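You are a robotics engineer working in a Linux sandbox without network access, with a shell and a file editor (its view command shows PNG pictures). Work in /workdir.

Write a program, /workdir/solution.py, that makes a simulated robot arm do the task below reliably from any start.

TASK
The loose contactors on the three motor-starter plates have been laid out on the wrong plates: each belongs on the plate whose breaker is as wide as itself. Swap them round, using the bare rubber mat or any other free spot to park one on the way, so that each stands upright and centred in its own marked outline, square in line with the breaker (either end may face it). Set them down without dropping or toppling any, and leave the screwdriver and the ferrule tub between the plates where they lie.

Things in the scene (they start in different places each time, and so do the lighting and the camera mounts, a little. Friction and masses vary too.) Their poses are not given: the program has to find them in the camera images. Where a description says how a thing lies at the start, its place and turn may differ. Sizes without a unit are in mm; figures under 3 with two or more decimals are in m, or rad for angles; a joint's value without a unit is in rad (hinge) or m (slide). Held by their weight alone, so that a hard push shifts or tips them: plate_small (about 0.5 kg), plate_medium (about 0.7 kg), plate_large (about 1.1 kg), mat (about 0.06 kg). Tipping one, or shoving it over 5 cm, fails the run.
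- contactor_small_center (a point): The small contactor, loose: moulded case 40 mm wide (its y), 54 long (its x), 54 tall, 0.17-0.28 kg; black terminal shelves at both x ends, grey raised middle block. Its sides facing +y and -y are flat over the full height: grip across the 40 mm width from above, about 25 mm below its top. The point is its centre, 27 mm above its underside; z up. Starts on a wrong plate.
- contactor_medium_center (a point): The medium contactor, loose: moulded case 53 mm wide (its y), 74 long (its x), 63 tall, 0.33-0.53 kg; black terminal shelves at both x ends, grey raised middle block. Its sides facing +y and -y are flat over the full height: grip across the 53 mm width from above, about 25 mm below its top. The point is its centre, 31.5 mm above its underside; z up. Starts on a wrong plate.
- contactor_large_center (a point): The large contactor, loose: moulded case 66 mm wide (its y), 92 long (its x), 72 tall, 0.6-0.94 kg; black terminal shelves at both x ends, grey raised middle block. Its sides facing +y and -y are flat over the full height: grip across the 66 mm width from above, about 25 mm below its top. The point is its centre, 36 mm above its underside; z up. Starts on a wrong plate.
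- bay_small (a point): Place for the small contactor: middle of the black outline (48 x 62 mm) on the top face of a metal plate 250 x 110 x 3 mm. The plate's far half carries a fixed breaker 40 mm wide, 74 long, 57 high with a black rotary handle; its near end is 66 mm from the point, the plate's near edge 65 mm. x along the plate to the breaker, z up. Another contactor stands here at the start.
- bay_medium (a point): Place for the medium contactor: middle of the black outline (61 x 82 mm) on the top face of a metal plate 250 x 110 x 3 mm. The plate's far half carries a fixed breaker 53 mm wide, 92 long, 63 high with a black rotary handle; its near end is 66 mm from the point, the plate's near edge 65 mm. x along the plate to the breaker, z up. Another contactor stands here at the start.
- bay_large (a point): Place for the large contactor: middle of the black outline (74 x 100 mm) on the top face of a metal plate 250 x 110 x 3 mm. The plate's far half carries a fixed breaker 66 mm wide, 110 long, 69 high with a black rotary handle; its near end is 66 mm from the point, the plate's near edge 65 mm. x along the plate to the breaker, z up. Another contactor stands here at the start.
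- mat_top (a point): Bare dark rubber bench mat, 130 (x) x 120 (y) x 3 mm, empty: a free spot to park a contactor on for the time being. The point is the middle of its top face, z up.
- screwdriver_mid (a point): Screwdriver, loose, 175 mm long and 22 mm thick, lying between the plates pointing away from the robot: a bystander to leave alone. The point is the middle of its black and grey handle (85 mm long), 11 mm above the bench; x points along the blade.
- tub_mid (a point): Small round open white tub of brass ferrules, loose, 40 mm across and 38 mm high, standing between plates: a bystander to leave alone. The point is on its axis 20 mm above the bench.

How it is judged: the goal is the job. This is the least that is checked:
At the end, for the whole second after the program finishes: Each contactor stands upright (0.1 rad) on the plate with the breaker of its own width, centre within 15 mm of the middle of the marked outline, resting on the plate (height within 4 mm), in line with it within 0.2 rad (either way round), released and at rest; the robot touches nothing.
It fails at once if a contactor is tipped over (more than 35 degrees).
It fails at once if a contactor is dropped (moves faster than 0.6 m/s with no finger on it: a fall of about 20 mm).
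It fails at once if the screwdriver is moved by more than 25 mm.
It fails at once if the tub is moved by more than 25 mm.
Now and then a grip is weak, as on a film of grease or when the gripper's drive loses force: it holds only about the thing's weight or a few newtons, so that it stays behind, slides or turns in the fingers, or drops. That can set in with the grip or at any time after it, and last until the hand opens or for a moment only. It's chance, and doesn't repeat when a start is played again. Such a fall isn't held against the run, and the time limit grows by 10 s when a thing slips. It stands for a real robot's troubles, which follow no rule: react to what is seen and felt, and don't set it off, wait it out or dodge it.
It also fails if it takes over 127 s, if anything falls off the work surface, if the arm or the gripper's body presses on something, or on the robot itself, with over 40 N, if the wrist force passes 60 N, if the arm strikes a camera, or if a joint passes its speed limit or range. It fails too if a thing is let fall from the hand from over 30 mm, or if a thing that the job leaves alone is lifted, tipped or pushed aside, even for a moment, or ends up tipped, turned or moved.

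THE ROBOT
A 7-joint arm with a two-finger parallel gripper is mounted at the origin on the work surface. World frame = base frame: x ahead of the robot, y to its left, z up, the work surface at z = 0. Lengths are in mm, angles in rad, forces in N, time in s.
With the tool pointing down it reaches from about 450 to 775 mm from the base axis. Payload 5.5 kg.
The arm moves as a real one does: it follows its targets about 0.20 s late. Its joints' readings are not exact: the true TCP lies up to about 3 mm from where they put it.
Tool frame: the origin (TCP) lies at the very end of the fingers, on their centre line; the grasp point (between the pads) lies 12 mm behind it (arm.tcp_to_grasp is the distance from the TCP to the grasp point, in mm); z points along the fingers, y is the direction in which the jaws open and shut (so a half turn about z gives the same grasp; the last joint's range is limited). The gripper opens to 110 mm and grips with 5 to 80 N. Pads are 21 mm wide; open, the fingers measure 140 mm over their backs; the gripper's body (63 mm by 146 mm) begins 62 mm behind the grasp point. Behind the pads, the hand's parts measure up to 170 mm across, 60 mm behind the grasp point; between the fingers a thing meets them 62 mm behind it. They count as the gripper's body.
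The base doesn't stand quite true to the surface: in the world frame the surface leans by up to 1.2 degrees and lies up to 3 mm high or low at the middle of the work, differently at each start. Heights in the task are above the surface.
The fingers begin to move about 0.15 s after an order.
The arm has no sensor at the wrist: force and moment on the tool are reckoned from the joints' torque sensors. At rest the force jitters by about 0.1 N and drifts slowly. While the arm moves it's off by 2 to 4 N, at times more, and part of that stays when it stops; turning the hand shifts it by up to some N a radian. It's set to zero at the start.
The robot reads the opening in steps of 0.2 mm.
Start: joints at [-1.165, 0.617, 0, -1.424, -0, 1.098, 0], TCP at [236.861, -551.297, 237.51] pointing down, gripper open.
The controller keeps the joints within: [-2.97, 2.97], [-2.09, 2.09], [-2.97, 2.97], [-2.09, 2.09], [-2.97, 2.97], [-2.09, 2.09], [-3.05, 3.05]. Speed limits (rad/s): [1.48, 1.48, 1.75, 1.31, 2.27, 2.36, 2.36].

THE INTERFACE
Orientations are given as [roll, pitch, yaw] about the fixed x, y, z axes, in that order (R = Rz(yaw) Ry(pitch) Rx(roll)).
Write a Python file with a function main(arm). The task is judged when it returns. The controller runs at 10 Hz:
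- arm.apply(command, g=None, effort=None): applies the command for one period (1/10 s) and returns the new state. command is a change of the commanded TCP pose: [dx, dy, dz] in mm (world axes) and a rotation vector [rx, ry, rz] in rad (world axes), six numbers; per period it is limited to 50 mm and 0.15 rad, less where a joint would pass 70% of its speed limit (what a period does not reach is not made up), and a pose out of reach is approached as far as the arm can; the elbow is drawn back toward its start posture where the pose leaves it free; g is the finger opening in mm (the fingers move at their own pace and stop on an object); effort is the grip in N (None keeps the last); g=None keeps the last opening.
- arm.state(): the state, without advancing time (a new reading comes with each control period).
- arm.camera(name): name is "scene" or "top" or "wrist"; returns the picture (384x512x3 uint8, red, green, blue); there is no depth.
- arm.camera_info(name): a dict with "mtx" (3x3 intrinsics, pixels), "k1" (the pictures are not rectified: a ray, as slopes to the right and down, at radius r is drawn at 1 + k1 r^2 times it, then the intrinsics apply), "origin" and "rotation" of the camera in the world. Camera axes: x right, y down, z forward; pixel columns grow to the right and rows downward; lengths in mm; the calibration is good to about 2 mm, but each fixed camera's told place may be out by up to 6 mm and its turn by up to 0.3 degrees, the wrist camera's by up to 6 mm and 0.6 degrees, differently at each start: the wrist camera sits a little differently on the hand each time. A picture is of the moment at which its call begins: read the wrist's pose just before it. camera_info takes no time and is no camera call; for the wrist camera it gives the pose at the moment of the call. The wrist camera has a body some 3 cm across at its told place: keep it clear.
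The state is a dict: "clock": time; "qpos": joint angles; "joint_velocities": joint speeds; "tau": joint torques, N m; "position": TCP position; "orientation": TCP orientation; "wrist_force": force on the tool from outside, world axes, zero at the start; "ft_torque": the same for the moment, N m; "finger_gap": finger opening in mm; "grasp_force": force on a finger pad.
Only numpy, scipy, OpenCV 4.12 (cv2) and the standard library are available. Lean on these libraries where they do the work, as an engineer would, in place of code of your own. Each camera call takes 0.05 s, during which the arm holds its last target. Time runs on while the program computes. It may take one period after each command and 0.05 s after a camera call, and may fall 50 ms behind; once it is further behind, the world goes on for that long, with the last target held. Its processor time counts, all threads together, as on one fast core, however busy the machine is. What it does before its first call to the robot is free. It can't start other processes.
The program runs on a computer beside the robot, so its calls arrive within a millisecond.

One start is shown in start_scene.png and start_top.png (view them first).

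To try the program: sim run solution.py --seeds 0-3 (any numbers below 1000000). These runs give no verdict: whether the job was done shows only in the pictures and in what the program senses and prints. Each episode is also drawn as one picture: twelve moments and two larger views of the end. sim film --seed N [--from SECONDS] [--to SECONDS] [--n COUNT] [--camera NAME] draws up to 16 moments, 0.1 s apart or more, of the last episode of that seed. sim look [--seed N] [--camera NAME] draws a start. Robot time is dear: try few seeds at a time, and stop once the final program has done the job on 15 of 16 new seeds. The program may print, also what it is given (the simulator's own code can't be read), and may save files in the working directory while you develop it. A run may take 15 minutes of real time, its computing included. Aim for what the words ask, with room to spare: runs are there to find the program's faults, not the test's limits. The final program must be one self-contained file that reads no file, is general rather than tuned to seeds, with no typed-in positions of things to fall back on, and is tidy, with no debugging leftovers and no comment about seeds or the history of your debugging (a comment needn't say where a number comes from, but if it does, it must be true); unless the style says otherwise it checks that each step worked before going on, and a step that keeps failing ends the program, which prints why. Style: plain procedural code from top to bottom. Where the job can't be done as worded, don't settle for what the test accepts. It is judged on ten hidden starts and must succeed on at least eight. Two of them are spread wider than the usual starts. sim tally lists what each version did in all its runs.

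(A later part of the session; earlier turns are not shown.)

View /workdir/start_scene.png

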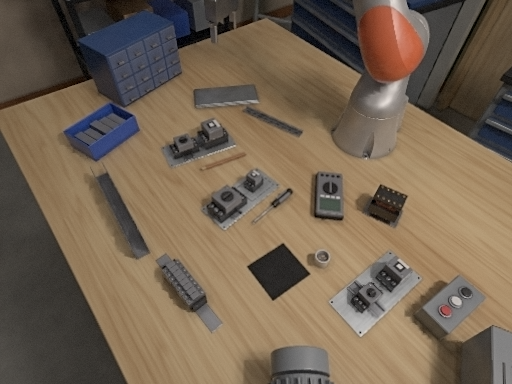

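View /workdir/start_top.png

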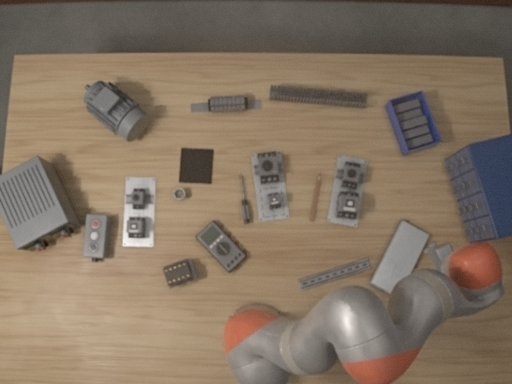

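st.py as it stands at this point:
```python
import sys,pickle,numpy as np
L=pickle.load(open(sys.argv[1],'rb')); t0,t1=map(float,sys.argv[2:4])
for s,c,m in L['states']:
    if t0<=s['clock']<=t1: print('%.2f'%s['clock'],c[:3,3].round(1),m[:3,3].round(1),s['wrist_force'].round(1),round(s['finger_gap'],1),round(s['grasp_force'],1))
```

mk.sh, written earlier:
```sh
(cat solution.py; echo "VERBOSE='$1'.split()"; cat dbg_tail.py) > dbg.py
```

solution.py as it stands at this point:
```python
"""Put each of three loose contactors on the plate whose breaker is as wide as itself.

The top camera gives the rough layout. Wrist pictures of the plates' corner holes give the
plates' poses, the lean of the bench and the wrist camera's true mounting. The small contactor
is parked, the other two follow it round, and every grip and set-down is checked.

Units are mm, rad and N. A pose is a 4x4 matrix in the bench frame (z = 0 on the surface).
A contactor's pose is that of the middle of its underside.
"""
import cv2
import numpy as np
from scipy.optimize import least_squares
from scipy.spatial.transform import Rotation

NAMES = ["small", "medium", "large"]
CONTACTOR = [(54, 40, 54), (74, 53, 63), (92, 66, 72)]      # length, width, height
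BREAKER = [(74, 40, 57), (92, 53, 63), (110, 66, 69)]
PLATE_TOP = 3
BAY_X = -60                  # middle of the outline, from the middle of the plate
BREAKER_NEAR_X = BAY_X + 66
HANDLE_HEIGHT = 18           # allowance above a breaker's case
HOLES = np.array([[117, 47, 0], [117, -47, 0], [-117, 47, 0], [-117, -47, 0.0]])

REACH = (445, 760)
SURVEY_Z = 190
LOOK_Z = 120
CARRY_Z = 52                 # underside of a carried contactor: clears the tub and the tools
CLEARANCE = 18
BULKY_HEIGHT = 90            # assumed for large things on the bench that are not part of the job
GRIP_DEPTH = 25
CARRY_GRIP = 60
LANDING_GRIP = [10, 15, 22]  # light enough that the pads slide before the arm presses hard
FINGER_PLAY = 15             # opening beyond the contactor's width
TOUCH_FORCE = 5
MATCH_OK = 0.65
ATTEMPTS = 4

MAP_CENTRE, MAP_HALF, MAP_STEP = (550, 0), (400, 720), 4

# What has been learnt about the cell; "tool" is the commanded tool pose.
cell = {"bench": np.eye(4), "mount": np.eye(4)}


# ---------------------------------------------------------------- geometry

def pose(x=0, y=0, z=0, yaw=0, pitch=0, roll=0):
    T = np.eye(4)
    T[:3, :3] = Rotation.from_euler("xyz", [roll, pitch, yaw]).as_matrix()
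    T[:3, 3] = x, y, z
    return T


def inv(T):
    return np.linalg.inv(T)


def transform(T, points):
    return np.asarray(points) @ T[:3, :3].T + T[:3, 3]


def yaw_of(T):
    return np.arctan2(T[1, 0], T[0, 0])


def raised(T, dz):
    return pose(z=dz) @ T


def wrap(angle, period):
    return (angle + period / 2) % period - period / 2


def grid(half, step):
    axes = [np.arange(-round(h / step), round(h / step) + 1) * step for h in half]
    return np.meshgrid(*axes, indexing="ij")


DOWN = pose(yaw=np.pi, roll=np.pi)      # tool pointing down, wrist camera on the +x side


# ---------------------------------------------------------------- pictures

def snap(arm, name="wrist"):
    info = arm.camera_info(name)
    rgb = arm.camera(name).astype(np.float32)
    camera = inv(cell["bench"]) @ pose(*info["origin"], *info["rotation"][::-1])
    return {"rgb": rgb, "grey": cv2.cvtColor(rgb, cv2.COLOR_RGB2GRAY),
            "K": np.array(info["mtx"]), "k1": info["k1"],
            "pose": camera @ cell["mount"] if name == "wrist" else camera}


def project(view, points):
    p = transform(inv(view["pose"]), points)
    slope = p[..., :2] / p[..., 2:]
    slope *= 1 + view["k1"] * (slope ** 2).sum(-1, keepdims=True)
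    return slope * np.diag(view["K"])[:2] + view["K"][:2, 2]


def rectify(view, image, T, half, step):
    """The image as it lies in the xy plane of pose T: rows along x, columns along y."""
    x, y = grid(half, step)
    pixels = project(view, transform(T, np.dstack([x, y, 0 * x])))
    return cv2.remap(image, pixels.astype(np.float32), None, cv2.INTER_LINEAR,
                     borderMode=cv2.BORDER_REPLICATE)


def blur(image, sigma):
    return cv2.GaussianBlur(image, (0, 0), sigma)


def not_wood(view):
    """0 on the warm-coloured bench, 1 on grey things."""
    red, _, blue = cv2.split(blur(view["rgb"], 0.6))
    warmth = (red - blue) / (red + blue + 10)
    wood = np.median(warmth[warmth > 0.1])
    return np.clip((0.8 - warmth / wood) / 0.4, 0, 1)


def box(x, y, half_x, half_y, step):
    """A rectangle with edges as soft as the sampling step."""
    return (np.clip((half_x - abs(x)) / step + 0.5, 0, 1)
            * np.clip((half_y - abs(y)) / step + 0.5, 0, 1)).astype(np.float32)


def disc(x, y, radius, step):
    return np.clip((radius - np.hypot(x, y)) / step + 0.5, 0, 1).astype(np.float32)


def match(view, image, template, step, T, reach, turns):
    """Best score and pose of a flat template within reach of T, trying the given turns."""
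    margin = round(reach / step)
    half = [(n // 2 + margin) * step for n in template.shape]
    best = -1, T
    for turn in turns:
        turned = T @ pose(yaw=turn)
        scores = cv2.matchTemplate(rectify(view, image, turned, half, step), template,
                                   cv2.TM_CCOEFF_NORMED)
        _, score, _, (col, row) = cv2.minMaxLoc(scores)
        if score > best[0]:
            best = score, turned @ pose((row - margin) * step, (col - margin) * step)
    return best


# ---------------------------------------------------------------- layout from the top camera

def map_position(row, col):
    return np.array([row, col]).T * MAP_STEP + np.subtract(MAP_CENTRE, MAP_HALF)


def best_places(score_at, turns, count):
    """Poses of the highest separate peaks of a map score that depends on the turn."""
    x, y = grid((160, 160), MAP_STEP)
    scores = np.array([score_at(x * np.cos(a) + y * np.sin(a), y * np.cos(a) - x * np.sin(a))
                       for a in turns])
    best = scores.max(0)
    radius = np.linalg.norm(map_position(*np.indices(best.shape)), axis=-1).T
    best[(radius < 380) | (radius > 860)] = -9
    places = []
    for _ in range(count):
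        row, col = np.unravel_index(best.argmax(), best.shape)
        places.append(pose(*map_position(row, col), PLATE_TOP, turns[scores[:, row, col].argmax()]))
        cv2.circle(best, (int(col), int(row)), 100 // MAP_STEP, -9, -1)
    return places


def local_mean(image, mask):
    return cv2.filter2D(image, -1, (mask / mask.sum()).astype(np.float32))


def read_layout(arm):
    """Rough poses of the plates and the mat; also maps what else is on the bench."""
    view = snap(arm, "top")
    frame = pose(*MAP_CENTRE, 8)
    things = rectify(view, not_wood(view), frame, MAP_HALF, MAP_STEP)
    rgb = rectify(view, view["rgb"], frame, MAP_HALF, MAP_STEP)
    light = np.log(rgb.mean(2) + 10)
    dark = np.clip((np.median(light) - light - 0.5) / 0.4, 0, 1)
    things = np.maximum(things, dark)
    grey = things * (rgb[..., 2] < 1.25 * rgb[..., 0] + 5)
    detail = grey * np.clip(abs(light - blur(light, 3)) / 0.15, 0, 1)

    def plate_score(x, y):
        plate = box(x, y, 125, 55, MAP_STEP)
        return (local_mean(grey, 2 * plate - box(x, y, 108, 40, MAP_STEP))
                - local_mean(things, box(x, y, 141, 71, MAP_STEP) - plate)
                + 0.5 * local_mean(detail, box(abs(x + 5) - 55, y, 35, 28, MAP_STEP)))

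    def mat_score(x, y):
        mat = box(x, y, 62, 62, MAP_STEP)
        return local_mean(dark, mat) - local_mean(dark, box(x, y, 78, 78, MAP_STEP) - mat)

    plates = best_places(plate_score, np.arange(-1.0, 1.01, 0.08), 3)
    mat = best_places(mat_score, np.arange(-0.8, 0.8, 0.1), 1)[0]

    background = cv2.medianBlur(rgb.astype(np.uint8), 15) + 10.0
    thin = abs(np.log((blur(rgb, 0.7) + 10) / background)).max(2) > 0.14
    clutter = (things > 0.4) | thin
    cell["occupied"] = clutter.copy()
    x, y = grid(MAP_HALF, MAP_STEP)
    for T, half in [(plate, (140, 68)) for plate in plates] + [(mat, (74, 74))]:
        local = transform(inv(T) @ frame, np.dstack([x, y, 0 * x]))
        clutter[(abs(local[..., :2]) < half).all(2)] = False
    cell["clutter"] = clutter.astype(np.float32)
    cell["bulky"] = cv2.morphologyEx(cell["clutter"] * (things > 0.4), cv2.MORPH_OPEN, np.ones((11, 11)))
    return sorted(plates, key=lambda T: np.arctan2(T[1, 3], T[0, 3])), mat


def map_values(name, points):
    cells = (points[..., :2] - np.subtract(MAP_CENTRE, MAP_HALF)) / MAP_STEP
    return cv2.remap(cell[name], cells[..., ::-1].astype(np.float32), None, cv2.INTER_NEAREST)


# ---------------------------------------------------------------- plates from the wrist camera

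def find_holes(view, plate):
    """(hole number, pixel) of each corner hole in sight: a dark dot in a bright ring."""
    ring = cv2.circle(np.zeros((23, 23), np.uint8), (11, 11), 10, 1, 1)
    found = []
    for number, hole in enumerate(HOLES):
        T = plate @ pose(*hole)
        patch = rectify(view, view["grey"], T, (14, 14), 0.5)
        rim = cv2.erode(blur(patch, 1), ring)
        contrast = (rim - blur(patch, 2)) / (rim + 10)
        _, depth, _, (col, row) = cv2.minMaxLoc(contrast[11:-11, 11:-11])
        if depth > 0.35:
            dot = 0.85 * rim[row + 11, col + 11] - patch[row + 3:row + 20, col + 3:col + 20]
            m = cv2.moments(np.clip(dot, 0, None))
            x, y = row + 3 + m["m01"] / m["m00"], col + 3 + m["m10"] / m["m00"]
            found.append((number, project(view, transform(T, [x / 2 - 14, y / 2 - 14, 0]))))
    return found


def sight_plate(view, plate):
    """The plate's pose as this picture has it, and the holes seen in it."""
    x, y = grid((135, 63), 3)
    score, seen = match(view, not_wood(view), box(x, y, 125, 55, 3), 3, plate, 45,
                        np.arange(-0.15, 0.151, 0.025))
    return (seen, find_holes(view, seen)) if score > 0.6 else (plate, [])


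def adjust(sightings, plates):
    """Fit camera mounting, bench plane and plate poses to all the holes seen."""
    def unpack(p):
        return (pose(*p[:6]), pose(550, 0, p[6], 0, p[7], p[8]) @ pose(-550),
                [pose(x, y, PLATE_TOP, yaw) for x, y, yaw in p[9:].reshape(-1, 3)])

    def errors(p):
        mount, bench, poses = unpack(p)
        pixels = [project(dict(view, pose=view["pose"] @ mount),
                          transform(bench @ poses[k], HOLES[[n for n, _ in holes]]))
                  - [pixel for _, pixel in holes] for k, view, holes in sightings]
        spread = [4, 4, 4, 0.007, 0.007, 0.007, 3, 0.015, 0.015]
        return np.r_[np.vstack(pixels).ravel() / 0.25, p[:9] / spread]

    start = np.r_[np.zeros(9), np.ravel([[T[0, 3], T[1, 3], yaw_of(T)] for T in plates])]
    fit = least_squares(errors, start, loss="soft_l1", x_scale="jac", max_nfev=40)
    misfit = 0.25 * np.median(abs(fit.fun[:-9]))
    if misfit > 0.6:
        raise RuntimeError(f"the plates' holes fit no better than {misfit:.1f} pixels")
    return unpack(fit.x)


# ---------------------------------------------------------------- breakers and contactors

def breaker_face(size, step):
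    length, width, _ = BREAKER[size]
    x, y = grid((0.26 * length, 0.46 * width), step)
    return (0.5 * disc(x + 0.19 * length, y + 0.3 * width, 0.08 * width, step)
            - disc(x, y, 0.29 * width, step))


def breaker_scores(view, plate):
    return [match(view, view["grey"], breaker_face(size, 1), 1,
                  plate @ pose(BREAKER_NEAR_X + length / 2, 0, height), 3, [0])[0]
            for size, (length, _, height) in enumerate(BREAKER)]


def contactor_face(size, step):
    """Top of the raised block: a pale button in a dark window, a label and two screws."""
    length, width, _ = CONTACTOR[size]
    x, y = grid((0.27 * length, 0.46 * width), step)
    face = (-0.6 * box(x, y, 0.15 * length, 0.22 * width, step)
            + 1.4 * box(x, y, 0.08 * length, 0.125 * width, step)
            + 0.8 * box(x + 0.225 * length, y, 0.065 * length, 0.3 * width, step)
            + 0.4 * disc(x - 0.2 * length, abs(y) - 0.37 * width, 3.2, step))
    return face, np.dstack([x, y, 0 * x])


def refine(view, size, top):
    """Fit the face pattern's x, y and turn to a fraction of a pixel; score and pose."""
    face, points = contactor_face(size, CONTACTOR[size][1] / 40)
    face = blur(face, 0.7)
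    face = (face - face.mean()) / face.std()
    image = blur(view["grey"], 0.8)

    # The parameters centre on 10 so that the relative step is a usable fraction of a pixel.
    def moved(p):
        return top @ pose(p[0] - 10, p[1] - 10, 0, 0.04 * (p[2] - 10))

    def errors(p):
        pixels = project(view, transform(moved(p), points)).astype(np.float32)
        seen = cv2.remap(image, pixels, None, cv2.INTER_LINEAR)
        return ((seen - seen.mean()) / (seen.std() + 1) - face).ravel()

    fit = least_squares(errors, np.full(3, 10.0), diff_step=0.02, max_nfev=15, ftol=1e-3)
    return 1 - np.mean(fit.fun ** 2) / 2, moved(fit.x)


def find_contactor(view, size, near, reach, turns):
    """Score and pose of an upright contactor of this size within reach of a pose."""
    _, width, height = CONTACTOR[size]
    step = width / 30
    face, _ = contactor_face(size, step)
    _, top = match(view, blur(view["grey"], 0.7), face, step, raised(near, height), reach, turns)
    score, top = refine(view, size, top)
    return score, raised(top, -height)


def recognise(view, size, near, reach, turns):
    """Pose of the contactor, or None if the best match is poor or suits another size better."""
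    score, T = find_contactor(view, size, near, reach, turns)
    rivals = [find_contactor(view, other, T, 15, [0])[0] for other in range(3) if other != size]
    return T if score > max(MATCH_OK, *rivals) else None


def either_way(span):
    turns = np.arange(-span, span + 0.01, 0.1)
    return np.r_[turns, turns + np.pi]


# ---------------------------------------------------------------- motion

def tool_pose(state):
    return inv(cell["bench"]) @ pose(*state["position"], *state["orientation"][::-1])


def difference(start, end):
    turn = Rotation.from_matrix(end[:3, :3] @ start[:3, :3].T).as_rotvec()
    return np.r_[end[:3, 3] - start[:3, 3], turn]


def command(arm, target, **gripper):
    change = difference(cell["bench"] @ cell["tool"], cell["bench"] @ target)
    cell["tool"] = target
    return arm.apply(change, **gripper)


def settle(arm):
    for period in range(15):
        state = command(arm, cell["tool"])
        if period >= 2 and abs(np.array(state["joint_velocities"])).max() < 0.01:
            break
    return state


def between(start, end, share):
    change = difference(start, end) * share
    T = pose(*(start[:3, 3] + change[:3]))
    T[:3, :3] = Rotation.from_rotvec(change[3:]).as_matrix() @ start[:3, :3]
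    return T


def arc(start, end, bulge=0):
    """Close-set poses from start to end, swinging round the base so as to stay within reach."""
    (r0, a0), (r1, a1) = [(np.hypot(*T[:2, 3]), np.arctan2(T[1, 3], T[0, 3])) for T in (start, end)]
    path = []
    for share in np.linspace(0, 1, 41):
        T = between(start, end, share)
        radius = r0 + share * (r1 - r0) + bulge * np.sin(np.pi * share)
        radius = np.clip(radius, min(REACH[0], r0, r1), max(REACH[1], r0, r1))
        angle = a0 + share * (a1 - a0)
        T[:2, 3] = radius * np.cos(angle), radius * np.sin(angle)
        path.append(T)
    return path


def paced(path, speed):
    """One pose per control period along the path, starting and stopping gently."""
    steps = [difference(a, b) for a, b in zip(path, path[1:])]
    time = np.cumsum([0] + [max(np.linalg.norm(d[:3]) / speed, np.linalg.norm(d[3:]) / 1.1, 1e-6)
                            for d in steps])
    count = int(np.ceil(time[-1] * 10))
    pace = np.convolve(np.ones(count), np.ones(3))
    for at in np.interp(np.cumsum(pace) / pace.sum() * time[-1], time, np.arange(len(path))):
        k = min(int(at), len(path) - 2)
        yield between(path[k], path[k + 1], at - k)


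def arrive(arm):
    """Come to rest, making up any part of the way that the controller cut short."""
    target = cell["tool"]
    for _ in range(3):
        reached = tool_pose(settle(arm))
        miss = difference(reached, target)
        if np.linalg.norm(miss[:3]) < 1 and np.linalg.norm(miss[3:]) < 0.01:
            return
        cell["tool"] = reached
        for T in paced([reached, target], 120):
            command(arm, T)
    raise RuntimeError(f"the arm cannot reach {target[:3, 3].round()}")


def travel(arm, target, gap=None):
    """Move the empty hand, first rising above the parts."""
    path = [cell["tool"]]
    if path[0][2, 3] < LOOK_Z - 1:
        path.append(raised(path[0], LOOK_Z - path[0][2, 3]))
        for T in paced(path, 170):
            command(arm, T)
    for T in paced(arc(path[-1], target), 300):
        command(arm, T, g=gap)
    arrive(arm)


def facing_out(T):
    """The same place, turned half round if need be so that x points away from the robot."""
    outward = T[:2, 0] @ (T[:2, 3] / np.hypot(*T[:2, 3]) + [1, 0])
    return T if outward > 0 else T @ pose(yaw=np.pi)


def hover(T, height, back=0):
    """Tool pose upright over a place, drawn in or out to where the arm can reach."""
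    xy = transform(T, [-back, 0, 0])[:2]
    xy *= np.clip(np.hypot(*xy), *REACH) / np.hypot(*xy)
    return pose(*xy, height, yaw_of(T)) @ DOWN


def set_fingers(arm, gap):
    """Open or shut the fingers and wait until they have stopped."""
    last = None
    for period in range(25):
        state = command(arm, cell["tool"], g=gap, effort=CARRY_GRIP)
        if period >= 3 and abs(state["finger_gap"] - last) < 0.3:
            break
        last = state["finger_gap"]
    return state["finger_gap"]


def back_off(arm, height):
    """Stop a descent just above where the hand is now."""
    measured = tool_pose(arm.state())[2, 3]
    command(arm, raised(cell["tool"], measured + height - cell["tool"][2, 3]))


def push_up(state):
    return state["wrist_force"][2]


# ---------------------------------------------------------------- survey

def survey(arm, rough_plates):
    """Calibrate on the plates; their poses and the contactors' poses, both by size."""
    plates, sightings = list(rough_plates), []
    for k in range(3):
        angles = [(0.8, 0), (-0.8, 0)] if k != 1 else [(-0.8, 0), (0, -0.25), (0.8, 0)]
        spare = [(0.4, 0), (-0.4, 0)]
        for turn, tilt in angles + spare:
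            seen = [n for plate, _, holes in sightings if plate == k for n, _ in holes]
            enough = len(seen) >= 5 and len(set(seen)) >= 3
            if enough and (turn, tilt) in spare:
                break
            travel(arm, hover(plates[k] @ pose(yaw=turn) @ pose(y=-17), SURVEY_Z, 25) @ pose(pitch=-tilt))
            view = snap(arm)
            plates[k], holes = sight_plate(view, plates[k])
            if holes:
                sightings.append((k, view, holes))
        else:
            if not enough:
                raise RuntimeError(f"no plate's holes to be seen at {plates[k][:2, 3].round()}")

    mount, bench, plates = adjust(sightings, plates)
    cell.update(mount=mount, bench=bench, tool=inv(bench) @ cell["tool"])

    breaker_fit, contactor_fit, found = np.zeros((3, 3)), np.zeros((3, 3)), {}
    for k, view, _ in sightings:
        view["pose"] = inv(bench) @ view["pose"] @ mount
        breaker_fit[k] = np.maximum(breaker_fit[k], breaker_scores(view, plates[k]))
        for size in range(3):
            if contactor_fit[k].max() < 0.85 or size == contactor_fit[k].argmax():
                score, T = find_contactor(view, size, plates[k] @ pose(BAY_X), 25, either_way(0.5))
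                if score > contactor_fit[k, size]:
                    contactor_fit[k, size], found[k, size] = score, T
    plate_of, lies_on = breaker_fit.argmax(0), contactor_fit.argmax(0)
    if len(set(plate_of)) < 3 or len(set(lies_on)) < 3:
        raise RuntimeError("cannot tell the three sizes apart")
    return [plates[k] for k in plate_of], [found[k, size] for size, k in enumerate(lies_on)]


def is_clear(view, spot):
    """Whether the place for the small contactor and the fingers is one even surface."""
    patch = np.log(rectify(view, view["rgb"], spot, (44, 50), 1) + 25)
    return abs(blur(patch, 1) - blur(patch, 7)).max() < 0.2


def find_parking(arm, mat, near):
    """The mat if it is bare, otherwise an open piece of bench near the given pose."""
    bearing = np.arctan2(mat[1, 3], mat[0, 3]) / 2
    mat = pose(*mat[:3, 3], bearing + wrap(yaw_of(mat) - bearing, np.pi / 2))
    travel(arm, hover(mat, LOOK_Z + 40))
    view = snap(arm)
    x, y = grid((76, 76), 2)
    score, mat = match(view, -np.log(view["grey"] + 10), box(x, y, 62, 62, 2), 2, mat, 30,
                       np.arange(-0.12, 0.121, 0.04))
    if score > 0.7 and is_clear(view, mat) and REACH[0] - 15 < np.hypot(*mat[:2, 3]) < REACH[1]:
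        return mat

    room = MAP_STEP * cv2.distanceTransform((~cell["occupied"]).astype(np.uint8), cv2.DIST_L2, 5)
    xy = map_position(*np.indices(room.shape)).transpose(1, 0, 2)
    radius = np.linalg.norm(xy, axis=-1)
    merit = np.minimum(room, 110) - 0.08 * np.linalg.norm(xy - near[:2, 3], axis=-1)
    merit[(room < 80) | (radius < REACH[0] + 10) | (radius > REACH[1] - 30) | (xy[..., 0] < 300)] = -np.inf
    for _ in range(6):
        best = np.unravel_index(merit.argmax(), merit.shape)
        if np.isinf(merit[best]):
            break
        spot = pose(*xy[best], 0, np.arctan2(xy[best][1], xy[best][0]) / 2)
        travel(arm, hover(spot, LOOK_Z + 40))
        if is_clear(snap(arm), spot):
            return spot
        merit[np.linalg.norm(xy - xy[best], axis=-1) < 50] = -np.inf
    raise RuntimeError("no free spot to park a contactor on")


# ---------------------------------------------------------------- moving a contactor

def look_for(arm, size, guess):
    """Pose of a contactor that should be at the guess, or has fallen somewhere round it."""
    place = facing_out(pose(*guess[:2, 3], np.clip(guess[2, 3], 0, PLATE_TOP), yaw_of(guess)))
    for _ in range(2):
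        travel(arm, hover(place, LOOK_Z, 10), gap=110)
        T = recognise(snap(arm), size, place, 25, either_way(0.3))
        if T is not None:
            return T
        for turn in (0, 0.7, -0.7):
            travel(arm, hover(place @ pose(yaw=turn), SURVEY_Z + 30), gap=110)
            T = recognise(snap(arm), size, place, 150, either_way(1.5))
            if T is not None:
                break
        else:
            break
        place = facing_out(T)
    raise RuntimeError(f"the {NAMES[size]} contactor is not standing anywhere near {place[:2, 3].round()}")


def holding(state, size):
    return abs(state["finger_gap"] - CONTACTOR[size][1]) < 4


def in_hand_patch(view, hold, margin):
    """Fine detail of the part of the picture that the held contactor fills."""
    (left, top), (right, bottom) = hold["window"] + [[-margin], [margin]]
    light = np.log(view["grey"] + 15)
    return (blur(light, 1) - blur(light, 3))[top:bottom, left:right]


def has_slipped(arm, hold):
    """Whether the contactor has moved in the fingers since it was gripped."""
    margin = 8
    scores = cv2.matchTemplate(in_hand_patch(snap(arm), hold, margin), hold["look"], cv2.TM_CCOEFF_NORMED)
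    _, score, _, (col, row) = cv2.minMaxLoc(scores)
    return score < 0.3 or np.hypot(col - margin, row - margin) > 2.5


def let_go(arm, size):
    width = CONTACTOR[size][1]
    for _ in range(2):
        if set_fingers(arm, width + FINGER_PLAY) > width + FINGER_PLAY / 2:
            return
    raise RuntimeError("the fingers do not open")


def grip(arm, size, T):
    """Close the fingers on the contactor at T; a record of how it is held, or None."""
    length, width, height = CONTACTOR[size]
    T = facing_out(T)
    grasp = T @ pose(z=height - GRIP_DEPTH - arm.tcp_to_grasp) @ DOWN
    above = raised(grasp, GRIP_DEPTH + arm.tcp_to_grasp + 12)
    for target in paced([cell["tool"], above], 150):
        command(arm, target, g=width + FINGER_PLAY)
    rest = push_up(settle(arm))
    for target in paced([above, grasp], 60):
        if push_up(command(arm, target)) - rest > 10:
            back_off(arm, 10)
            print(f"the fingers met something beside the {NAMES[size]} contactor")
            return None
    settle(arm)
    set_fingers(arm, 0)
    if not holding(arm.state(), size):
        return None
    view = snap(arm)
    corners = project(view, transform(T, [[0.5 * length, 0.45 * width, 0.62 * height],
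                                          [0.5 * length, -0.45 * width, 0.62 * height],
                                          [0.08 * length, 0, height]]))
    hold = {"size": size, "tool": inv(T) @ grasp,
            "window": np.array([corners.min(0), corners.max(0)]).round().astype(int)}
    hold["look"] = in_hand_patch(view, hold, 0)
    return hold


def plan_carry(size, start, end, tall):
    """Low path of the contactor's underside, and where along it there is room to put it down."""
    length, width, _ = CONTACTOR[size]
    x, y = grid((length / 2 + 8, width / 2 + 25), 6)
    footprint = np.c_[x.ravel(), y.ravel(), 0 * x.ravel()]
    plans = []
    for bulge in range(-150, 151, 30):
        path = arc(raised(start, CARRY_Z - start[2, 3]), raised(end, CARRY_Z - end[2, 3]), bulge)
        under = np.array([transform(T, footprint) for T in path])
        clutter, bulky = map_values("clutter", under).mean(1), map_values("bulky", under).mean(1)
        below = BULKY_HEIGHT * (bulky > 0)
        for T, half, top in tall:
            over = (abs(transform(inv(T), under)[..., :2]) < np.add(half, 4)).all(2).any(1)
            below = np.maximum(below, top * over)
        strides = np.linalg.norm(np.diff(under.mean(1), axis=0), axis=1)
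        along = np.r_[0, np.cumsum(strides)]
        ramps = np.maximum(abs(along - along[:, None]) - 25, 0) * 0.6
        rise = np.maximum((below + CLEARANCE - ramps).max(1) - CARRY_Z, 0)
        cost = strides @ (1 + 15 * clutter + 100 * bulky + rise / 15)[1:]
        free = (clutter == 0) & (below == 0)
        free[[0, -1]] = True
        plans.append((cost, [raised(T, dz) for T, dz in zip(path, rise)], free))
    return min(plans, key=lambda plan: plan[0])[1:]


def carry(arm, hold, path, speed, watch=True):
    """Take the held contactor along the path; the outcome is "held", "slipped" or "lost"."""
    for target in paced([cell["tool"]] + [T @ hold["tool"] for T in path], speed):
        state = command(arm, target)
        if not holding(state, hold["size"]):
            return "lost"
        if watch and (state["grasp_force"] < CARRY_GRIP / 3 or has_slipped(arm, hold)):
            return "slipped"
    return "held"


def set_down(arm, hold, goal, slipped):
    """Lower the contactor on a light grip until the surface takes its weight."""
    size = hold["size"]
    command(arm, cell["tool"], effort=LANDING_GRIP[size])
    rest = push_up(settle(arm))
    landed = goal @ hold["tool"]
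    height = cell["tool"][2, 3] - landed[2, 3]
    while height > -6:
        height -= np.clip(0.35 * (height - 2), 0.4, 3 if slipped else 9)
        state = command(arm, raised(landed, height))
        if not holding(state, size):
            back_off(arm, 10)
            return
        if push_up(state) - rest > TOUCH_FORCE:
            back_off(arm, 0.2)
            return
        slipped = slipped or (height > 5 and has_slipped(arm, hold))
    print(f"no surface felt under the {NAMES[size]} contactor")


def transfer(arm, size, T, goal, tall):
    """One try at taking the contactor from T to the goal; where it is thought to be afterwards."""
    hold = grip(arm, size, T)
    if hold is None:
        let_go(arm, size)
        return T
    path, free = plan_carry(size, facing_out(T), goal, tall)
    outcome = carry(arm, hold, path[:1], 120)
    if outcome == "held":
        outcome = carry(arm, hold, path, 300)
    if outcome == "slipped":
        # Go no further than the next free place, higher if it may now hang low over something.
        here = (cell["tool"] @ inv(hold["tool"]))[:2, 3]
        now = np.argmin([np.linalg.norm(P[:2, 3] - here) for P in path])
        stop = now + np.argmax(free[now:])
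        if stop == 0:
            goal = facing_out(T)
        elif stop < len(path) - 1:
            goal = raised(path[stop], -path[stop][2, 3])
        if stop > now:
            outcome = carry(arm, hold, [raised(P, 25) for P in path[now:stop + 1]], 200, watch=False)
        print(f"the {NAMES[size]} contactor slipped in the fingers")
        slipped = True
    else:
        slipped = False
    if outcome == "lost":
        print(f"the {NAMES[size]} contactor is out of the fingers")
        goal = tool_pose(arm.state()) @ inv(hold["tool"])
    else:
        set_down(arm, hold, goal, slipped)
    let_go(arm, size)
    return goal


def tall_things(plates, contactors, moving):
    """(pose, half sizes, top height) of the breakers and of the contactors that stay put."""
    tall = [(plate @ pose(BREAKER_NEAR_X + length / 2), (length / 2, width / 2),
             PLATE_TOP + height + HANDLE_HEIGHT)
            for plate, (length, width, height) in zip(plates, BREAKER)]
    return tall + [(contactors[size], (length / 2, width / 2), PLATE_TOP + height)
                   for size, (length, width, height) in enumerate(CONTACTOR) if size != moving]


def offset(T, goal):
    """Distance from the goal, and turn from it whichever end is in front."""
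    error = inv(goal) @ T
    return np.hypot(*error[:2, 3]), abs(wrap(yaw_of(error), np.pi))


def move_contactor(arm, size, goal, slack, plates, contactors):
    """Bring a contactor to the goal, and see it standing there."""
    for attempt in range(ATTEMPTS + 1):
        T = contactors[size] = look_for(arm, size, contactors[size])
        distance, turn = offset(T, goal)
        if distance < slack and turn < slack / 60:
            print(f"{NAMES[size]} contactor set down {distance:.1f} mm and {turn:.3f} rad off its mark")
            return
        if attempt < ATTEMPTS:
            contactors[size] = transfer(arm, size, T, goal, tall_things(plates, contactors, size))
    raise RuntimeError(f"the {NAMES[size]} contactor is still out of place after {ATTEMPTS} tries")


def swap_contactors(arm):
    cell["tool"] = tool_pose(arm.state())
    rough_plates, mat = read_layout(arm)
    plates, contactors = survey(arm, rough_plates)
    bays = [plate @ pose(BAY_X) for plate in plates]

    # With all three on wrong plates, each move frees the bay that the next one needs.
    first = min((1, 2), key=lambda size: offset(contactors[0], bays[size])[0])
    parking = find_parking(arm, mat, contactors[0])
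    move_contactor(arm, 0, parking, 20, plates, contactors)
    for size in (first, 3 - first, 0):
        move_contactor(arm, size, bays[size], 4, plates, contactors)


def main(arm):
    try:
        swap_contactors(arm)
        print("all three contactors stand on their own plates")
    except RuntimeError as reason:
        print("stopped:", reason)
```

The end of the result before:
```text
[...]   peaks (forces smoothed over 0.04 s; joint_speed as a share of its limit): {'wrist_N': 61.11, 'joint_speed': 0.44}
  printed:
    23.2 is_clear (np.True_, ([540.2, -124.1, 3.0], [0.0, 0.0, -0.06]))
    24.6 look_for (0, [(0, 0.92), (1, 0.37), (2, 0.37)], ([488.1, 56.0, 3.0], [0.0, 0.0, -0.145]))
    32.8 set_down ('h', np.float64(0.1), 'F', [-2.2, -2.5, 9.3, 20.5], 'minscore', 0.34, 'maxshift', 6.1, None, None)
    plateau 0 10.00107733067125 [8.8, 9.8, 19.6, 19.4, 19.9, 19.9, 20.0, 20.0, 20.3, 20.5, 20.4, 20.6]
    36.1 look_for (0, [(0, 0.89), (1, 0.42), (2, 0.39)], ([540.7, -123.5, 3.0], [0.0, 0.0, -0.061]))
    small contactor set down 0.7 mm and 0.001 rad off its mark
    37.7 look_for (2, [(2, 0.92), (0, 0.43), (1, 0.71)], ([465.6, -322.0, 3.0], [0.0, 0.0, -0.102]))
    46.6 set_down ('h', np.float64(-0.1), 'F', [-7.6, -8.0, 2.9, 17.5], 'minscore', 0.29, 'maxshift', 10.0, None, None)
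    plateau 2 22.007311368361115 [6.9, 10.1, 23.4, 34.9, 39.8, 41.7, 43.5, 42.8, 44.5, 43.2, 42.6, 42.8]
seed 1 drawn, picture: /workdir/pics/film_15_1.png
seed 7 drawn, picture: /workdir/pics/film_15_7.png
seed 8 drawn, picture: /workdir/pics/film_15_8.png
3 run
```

```bash
cd /workdir; python3 - <<'E'
s=open('solution.py').read()
s=s.replace("[10, 15, 22] ","[8, 10, 13]  ").replace("def set_fingers(arm, gap):","def set_fingers(arm, gap, effort=None):").replace("g=gap, effort=CARRY_GRIP)","g=gap, effort=effort)").replace("set_fingers(arm, 0)","set_fingers(arm, 0, CARRY_GRIP)")
open('solution.py','w').write(s)
d=open('dbg_tail.py').read()
d=d.replace("def main(arm):","""_wrap('has_slipped',lambda a,r:LOG['views'][-1].update(hold=dict(a[1]),slip=r))
_wrap('grip',lambda a,r:LOG['views'][-1].update(hold=r and dict(r),ref=True))
def main(arm):""")
open('dbg_tail.py','w').write(d)
E
sh mk.sh "is_clear carry set_down";sim run dbg.py --seeds 7,8
```

```text
seed 7: stopped at 78.48 s: the program stopped with an error, or used up its computing time (78.48 s, 0.88 s of it while the program computed)
  peaks (forces smoothed over 0.04 s; joint_speed as a share of its limit): {'wrist_N': 18.47, 'joint_speed': 0.46}
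  printed:
    Traceback (most recent call last):
      File "/workdir/dbg.py", line 783, in main
        pickle.dump(LOG,open(n,'wb'))
        ~~~~~~~~~~~^^^^^^^^^^^^^^^^^^
    OSError: [Errno 27] File too large
    21.7 is_clear (np.True_, ([552.5, 435.7, 3.0], [0.0, 0.0, -0.12]))
    32.0 set_down ('h', np.float64(0.6), 'F', [-1.5, 2.7, 11.0, 14.6], 'minscore', 0.28, 'maxshift', 4.0, None, None)
    small contactor set down 0.8 mm and 0.008 rad off its mark
    47.4 set_down ('h', np.float64(0.4), 'F', [-7.0, -6.6, 2.9, 10.7], 'minscore', 0.25, 'maxshift', 10.0, None, None)
    large contactor set down 1.0 mm and 0.002 rad off its mark
    60.3 set_down ('h', np.float64(-0.3), 'F', [-2.4, -2.4, 17.7, 19.5], 'minscore', 0.66, 'maxshift', 3.2, None, None)
    medium contactor set down 0.7 mm and 0.001 rad off its mark
    76.4 set_down ('h', np.float64(-1.0), 'F', [-0.8, 2.5, 12.1, 15.7], 'minscore', 0.24, 'maxshift', 10.0, None, None)
    small contactor set down 1.0 mm and 0.006 rad off its mark
    all three contactors stand on their own plates
    data/run_3813.pkl
seed 8: stopped at 83.66 s: the program stopped with an error, or used up its computing time (83.66 s, 1.01 s of it while the program computed)
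  peaks (forces smoothed over 0.04 s; joint_speed as a share of its limit): {'wrist_N': 24.81, 'joint_speed': 0.44}
  printed:
    Traceback (most recent call last):
      File "/workdir/dbg.py", line 783, in main
        pickle.dump(LOG,open(n,'wb'))
        ~~~~~~~~~~~^^^^^^^^^^^^^^^^^^
    OSError: [Errno 27] File too large
    23.2 is_clear (np.True_, ([540.2, -124.1, 3.0], [0.0, 0.0, -0.06]))
    no surface felt under the small contactor
    34.0 set_down ('h', np.float64(-5.4), 'F', [0.7, 0.8, 0.7, 1.1], 'minscore', 0.14, 'maxshift', 6.1, None, None)
    small contactor set down 1.1 mm and 0.004 rad off its mark
    41.1 carry slipped
    the large contactor slipped in the fingers
    42.9 set_down ('h', np.float64(3.7), 'F', [-7.9, -7.7, 10.9, 26.3], 'minscore', 0.29, 'maxshift', 10.0, None, None)
    53.7 set_down ('h', np.float64(-0.1), 'F', [-7.8, -7.8, 0.2, 13.7], 'minscore', 0.67, 'maxshift', 3.2, None, None)
    large contactor set down 0.7 mm and 0.000 rad off its mark
    68.4 set_down ('h', np.float64(-0.0), 'F', [-4.4, -4.5, 1.8, 14.1], 'minscore', 0.66, 'maxshift', 3.2, None, None)
    medium contactor set down 0.7 mm and 0.004 rad off its mark
    81.7 set_down ('h', np.float64(-0.0), 'F', [-1.8, -2.0, 8.2, 17.0], 'minscore', 0.3, 'maxshift', 10.0, None, None)
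    small contactor set down 0.8 mm and 0.006 rad off its mark
    all three contactors stand on their own plates
    data/run_81830.pkl
seed 7 drawn, picture: /workdir/pics/film_17_7.png
seed 8 drawn, picture: /workdir/pics/film_17_8.png
2 run
```

```bash
cd /workdir; rm data/run_3813.pkl data/run_81830.pkl; python3 - <<'E'
d=open('dbg_tail.py').read()
d=d.replace("    pickle.dump(LOG","""    for v in LOG['views']:
        if 'hold' in v: v['crop']=cv2.cvtColor(v['rgb'],cv2.COLOR_RGB2GRAY)[130:340,130:340].copy()
        v['rgb']=cv2.imencode('.jpg',v['rgb'],[1,80 if 'hold' in v else 97])[1]
    pickle.dump(LOG""")
open('dbg_tail.py','w').write(d)
E
sed -i "s/v\['rgb'\]\[/cv2.imdecode(v['rgb'],1)[/; s/\]\[:12\]/][::int(sys.argv[4]) if len(sys.argv)>4 else 1][:12]/" show.py
sh mk.sh "is_clear carry set_down";sim run dbg.py --seeds 7,8
```

```text
seed 7: ran (79.58 s, 0.98 s of it while the program computed)
  peaks (forces smoothed over 0.04 s; joint_speed as a share of its limit): {'wrist_N': 18.28, 'joint_speed': 0.46}
  printed:
    21.6 is_clear (np.True_, ([552.5, 435.7, 3.0], [0.0, 0.0, -0.12]))
    31.8 set_down ('h', np.float64(0.9), 'F', [-1.8, -1.3, 8.5, 13.3], 'minscore', 0.28, 'maxshift', 4.0, None, None)
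    small contactor set down 0.8 mm and 0.007 rad off its mark
    47.1 set_down ('h', np.float64(0.4), 'F', [-6.5, -6.7, 2.4, 9.7], 'minscore', 0.25, 'maxshift', 11.3, None, None)
    large contactor set down 0.9 mm and 0.003 rad off its mark
    60.0 set_down ('h', np.float64(-0.3), 'F', [-2.5, -2.7, 18.5, 18.9], 'minscore', 0.65, 'maxshift', 3.2, None, None)
    medium contactor set down 0.8 mm and 0.002 rad off its mark
    76.1 set_down ('h', np.float64(-1.0), 'F', [-0.8, 0.5, 10.8, 14.8], 'minscore', 0.25, 'maxshift', 10.0, None, None)
    small contactor set down 0.9 mm and 0.004 rad off its mark
    all three contactors stand on their own plates
    data/run_3813.pkl
seed 8: ran (76.63 s, 0.97 s of it while the program computed)
  peaks (forces smoothed over 0.04 s; joint_speed as a share of its limit): {'wrist_N': 17.35, 'joint_speed': 0.44}
  printed:
    23.1 is_clear (np.True_, ([540.2, -124.1, 3.0], [0.0, 0.0, -0.06]))
    32.7 set_down ('h', np.float64(0.0), 'F', [-2.4, -2.4, 9.1, 16.2], 'minscore', 0.35, 'maxshift', 6.1, None, None)
    small contactor set down 0.9 mm and 0.000 rad off its mark
    45.2 set_down ('h', np.float64(-0.1), 'F', [-7.0, -6.8, 4.6, 14.3], 'minscore', 0.3, 'maxshift', 10.0, None, None)
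    large contactor set down 0.5 mm and 0.006 rad off its mark
    59.9 set_down ('h', np.float64(0.0), 'F', [-4.4, -4.3, 2.6, 15.1], 'minscore', 0.66, 'maxshift', 3.2, None, None)
    medium contactor set down 0.7 mm and 0.007 rad off its mark
    73.2 set_down ('h', np.float64(0.0), 'F', [-1.6, -1.8, 13.4, 18.1], 'minscore', 0.3, 'maxshift', 10.0, None, None)
    small contactor set down 0.7 mm and 0.006 rad off its mark
    all three contactors stand on their own plates
    data/run_81830.pkl
seed 7 drawn, picture: /workdir/pics/film_19_7.png
seed 8 drawn, picture: /workdir/pics/film_19_8.png
2 run
```

```bash
cd /workdir; cat > t.py <<'E'
from solution import *
import pickle,sys
rows=[]
for f in ['run_3813','run_81830']:
  L=pickle.load(open(f'data/{f}.pkl','rb')); row=None
  for v in L['views']:
    if 'hold' not in v: continue
    g=np.zeros((384,512),np.float32); g[130:340,130:340]=v['crop']; v['grey']=g; h=v['hold']
    sc=cv2.matchTemplate(in_hand_patch(v,h,8),h['look'],cv2.TM_CCOEFF_NORMED); _,s,_,(c,r)=cv2.minMaxLoc(sc)
    I=cv2.cvtColor(v['crop'],cv2.COLOR_GRAY2BGR); cv2.rectangle(I,tuple((h['window'][0]-130).tolist()),tuple((h['window'][1]-130).tolist()),(0,255,0))
    if v.get('ref'): row=[]; rows.append(row); print('\n',f,v['t'],h['window'].tolist())
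    print('%.2f(%d,%d)'%(s,c-8,r-8),end=' '); row.append(I)
cv2.imwrite('m.png',np.vstack([np.hstack([r[i] for i in np.linspace(0,len(r)-1,7).astype(int)]) for r in rows]))
E
python3 t.py; python3 st.py data/run_3813.pkl 43 48
```

View /workdir/m.png

```text

 run_3813 26.2333 [[168, 223], [248, 295]]
1.00(0,0) 0.98(0,0) 0.97(0,0) 0.97(0,0) 0.97(0,0) 0.97(0,0) 0.96(0,0) 0.97(0,0) 0.97(0,0) 0.96(0,0) 0.97(0,0) 0.97(0,0) 0.96(0,0) 0.96(0,0) 0.95(0,0) 0.94(0,0) 0.93(0,0) 0.91(0,0) 0.90(0,0) 0.89(0,0) 0.88(0,0) 0.85(0,0) 0.86(0,0) 0.85(0,0) 0.86(0,0) 0.85(0,0) 0.85(0,0) 0.85(0,0) 
 run_3813 39.7917 [[142, 178], [273, 289]]
1.00(0,0) 0.99(0,0) 0.99(0,0) 0.99(0,0) 0.99(0,0) 0.99(0,0) 0.99(0,0) 0.99(0,0) 0.98(0,0) 0.98(0,0) 0.98(0,0) 0.98(0,0) 0.98(0,0) 0.98(0,0) 0.98(0,0) 0.98(0,0) 0.98(0,0) 0.98(0,0) 0.97(0,0) 0.97(0,0) 0.96(0,0) 0.96(0,0) 0.96(0,0) 0.95(0,0) 0.95(0,0) 0.95(0,0) 0.95(0,0) 0.95(0,0) 0.95(0,0) 0.95(0,0) 0.95(0,0) 0.94(0,0) 0.95(0,0) 
 run_3813 54.225 [[155, 200], [261, 292]]
1.00(0,0) 0.99(0,0) 0.99(0,0) 0.99(0,0) 0.99(0,0) 0.99(0,0) 0.99(0,0) 0.99(0,0) 0.99(0,0) 0.99(0,0) 0.99(0,0) 0.98(0,0) 0.98(0,0) 0.98(0,0) 0.98(0,0) 0.98(0,0) 0.97(0,0) 0.97(0,0) 0.96(0,0) 0.96(0,0) 0.95(0,0) 0.94(0,0) 0.95(0,0) 0.95(0,0) 0.95(0,0) 0.95(0,0) 0.95(0,0) 
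 run_3813 68.0417 [[168, 223], [248, 295]]
1.00(0,0) 1.00(0,0) 1.00(0,0) 1.00(0,0) 0.99(0,0) 0.99(0,0) 0.99(0,0) 0.99(0,0) 0.99(0,0) 0.99(0,0) 0.98(0,0) 0.98(0,0) 0.97(0,0) 0.97(0,0) 0.93(0,0) 0.93(0,0) 0.93(0,0) 0.93(0,0) 0.92(0,0) 0.93(0,0) 0.94(0,0) 0.93(0,0) 0.93(0,0) 0.93(0,0) 0.90(0,0) 0.90(0,0) 0.90(0,0) 0.90(0,0) 0.87(0,0) 0.87(0,0) 0.87(0,0) 0.87(0,0) 0.87(0,0) 0.87(0,0) 0.87(0,0) 
 run_81830 27.4333 [[167, 224], [247, 296]]
1.00(0,0) 0.96(0,0) 0.93(0,0) 0.94(0,0) 0.92(0,0) 0.93(0,0) 0.94(0,0) 0.91(0,0) 0.92(0,0) 0.92(0,0) 0.93(0,0) 0.94(0,0) 0.94(0,0) 0.93(0,0) 0.91(0,0) 0.91(0,0) 0.92(0,0) 0.93(0,0) 0.91(0,0) 0.89(0,0) 0.90(0,0) 0.87(0,0) 0.85(0,0) 0.88(0,0) 
 run_81830 39.0917 [[142, 180], [273, 290]]
1.00(0,0) 0.96(0,0) 0.95(0,0) 0.94(0,0) 0.93(0,0) 0.94(0,0) 0.92(0,0) 0.92(0,0) 0.91(0,0) 0.91(0,0) 0.91(0,0) 0.89(0,0) 0.86(0,0) 0.84(0,0) 0.81(0,0) 0.82(0,0) 0.86(0,0) 0.88(0,0) 0.91(0,0) 0.92(0,0) 0.91(0,0) 0.91(0,0) 0.91(0,0) 0.90(0,0) 0.89(0,0) 0.90(0,0) 0.90(0,0) 0.91(0,0) 0.91(0,0) 0.91(0,0) 
 run_81830 51.7667 [[155, 201], [260, 293]]
1.00(0,0) 0.95(0,0) 0.92(0,0) 0.93(0,0) 0.92(0,0) 0.92(0,0) 0.92(0,0) 0.92(0,0) 0.92(0,0) 0.92(0,0) 0.91(0,0) 0.91(0,0) 0.90(0,0) 0.92(0,0) 0.92(0,0) 0.92(0,0) 0.92(0,0) 0.92(0,0) 0.92(0,0) 0.92(0,0) 0.92(0,0) 0.92(0,0) 0.90(0,0) 0.91(0,0) 0.91(0,0) 0.91(0,0) 0.91(0,0) 0.90(0,0) 0.89(0,0) 0.85(0,0) 0.82(0,0) 0.81(0,0) 0.84(0,0) 0.84(0,0) 0.87(0,0) 0.86(0,0) 0.87(0,0) 0.85(0,0) 0.85(0,0) 0.85(0,0) 0.85(0,0) 0.85(0,0) 0.87(0,0) 
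 run_81830 66.3917 [[167, 224], [247, 296]]
1.00(0,0) 0.97(0,0) 0.97(0,0) 0.93(0,0) 0.92(0,0) 0.91(0,0) 0.90(0,0) 0.89(0,0) 0.88(0,0) 0.88(0,0) 0.83(0,0) 0.83(0,0) 0.83(0,0) 0.81(0,0) 0.80(0,0) 0.82(0,0) 0.81(0,0) 0.82(0,0) 0.81(0,0) 0.80(0,0) 0.79(0,0) 0.80(0,0) 0.78(0,0) 0.78(0,0) 0.78(0,0) 0.77(0,0) 0.78(0,0) 0.77(0,0) 0.77(0,0) 0.76(0,0) 0.76(0,0) 0.75(0,0) 0.76(0,0) 0.77(0,0) 0.77(0,0) 43.12 [552.7  86.9  86.5] [533.4  48.9  87. ] [-3.5  0.5 -5.5] 65.8 60.0
43.27 [565.  113.2  86.5] [546.8  74.6  86.5] [-2.8 -0.  -6.4] 65.8 60.0
43.42 [572.6 131.1  86.5] [559.4 100.6  86.4] [-2.2  0.8 -6.1] 65.8 60.0
43.58 [576.2 140.1  86.5] [568.6 121.5  86.3] [-2.   2.5 -7.6] 65.8 60.0
43.73 [576.2 140.1  86.5] [573.8 134.5  86.3] [-0.9  3.1 -6.5] 66.0 13.0
43.83 [576.2 140.1  86.5] [575.2 138.1  86.3] [-1.5  1.8 -6.2] 66.0 13.0
43.92 [576.2 140.1  86.5] [575.7 139.4  86.3] [-1.9  1.  -6.2] 66.0 13.0
44.02 [576.2 140.1  86.5] [575.9 139.7  86.3] [-2.1  1.  -6.3] 66.0 13.0
44.12 [576.2 140.1  86.5] [576.  139.9  86.3] [-2.1  0.8 -5.9] 66.0 13.0
44.23 [576.2 140.1  86.5] [576.  140.   86.3] [-2.   0.9 -6.1] 66.0 13.0
44.33 [576.2 140.1  86.5] [576.  140.   86.3] [-2.   0.9 -6.2] 66.0 13.0
44.42 [576.2 140.1  86.5] [576.  140.   86.3] [-2.   1.1 -6.1] 66.0 13.0
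44.52 [576.2 140.1  86.5] [576.  140.   86.3] [-1.8  0.8 -5.9] 66.0 13.0
44.62 [576.2 140.1  86.5] [576.  140.   86.3] [-1.8  1.  -6. ] 66.0 13.0
44.73 [576.2 140.1  86.5] [576.  140.   86.3] [-2.   0.8 -6.1] 66.0 13.0
44.83 [576.2 140.1  86.5] [576.  140.   86.3] [-1.8  1.  -5.9] 66.0 13.0
44.92 [576.2 140.1  77.5] [576.1 140.   86.1] [-2.1  1.  -4.7] 66.0 13.0
45.08 [576.2 140.1  68.5] [576.1 140.   80.5] [-2.1  0.7 -5.3] 66.0 13.0
45.23 [576.2 140.1  59.5] [576.  140.   72.3] [-2.3  0.4 -6.5] 66.0 13.0
45.38 [576.2 140.1  52.5] [576.  140.   63.5] [-1.9  1.6 -5.4] 66.0 13.0
45.52 [576.2 140.1  47.9] [576.  140.   55.8] [-1.8  2.1 -6. ] 66.0 13.0
45.67 [576.2 140.1  45. ] [576.  140.   50.2] [-1.5  2.1 -6.2] 66.0 13.0
45.83 [576.2 140.1  43.1] [576.  140.   46.4] [-1.6  1.4 -5.7] 66.0 13.0
45.98 [576.2 140.1  41.8] [576.  140.   43.9] [-1.9  1.1 -5.9] 66.0 13.0
46.08 [576.2 140.1  41. ] [576.  140.   42.7] [-2.1  1.  -5.8] 66.0 13.0
46.17 [576.2 140.1  40.5] [576.  140.   41.7] [-2.1  1.2 -6.1] 66.0 13.0
46.27 [576.2 140.1  40.1] [576.  140.   40.9] [-1.9  1.1 -6.2] 66.0 13.0
46.38 [576.2 140.1  39.7] [576.  140.   40.4] [-2.   1.3 -6.3] 66.0 13.0
46.48 [576.2 140.1  39.3] [576.  140.   39.9] [-2.2  0.9 -6.4] 66.0 13.0
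46.58 [576.2 140.1  38.9] [576.  140.   39.5] [-1.8  0.9 -6.6] 66.0 13.0
46.67 [576.2 140.1  38.5] [576.  140.   39.1] [-1.9  0.9 -6.6] 66.0 13.0
46.77 [576.2 140.1  38.1] [576.  140.   38.7] [-1.7  0.8 -6.5] 66.0 13.0
46.88 [576.2 140.1  37.7] [576.  140.   38.3] [-2.1  1.1 -6.7] 66.0 13.0
46.98 [576.2 140.1  37.3] [576.1 140.   37.9] [-4.  -0.   2.4] 66.0 13.0
47.08 [576.2 140.1  38.1] [576.2 140.1  37.9] [-5.2 -0.5  9.7] 66.0 13.0
47.17 [576.2 140.1  38.1] [576.2 140.1  37.9] [-3.6  0.4  2.1] 66.0 13.0
47.27 [576.2 140.1  38.1] [576.2 140.1  38. ] [-2.3  1.  -0.8] 73.8 0.0
47.38 [576.2 140.1  38.1] [576.2 140.1  38.1] [-2.1  0.8 -0.6] 80.0 0.0
47.48 [576.2 140.1  38.1] [576.2 140.1  38.1] [-2.3  0.8 -0.6] 80.9 0.0
47.58 [576.2 140.1  38.1] [576.2 140.1  38.1] [-2.1  1.  -0.6] 80.9 0.0
47.67 [576.2 140.1  43.6] [576.2 140.1  38.3] [-2.1  0.9 -1.3] 81.1 0.0
47.77 [576.2 140.1  54.5] [576.1 140.   40.6] [-1.8  1.3 -2.1] 81.1 0.0
47.88 [576.2 140.1  70.9] [576.1 140.   47.1] [-2.5  1.9 -1.8] 81.1 0.0
47.98 [576.2 140.1  87.3] [576.2 140.   58.5] [-3.2  1.6 -0.9] 81.1 0.0
```

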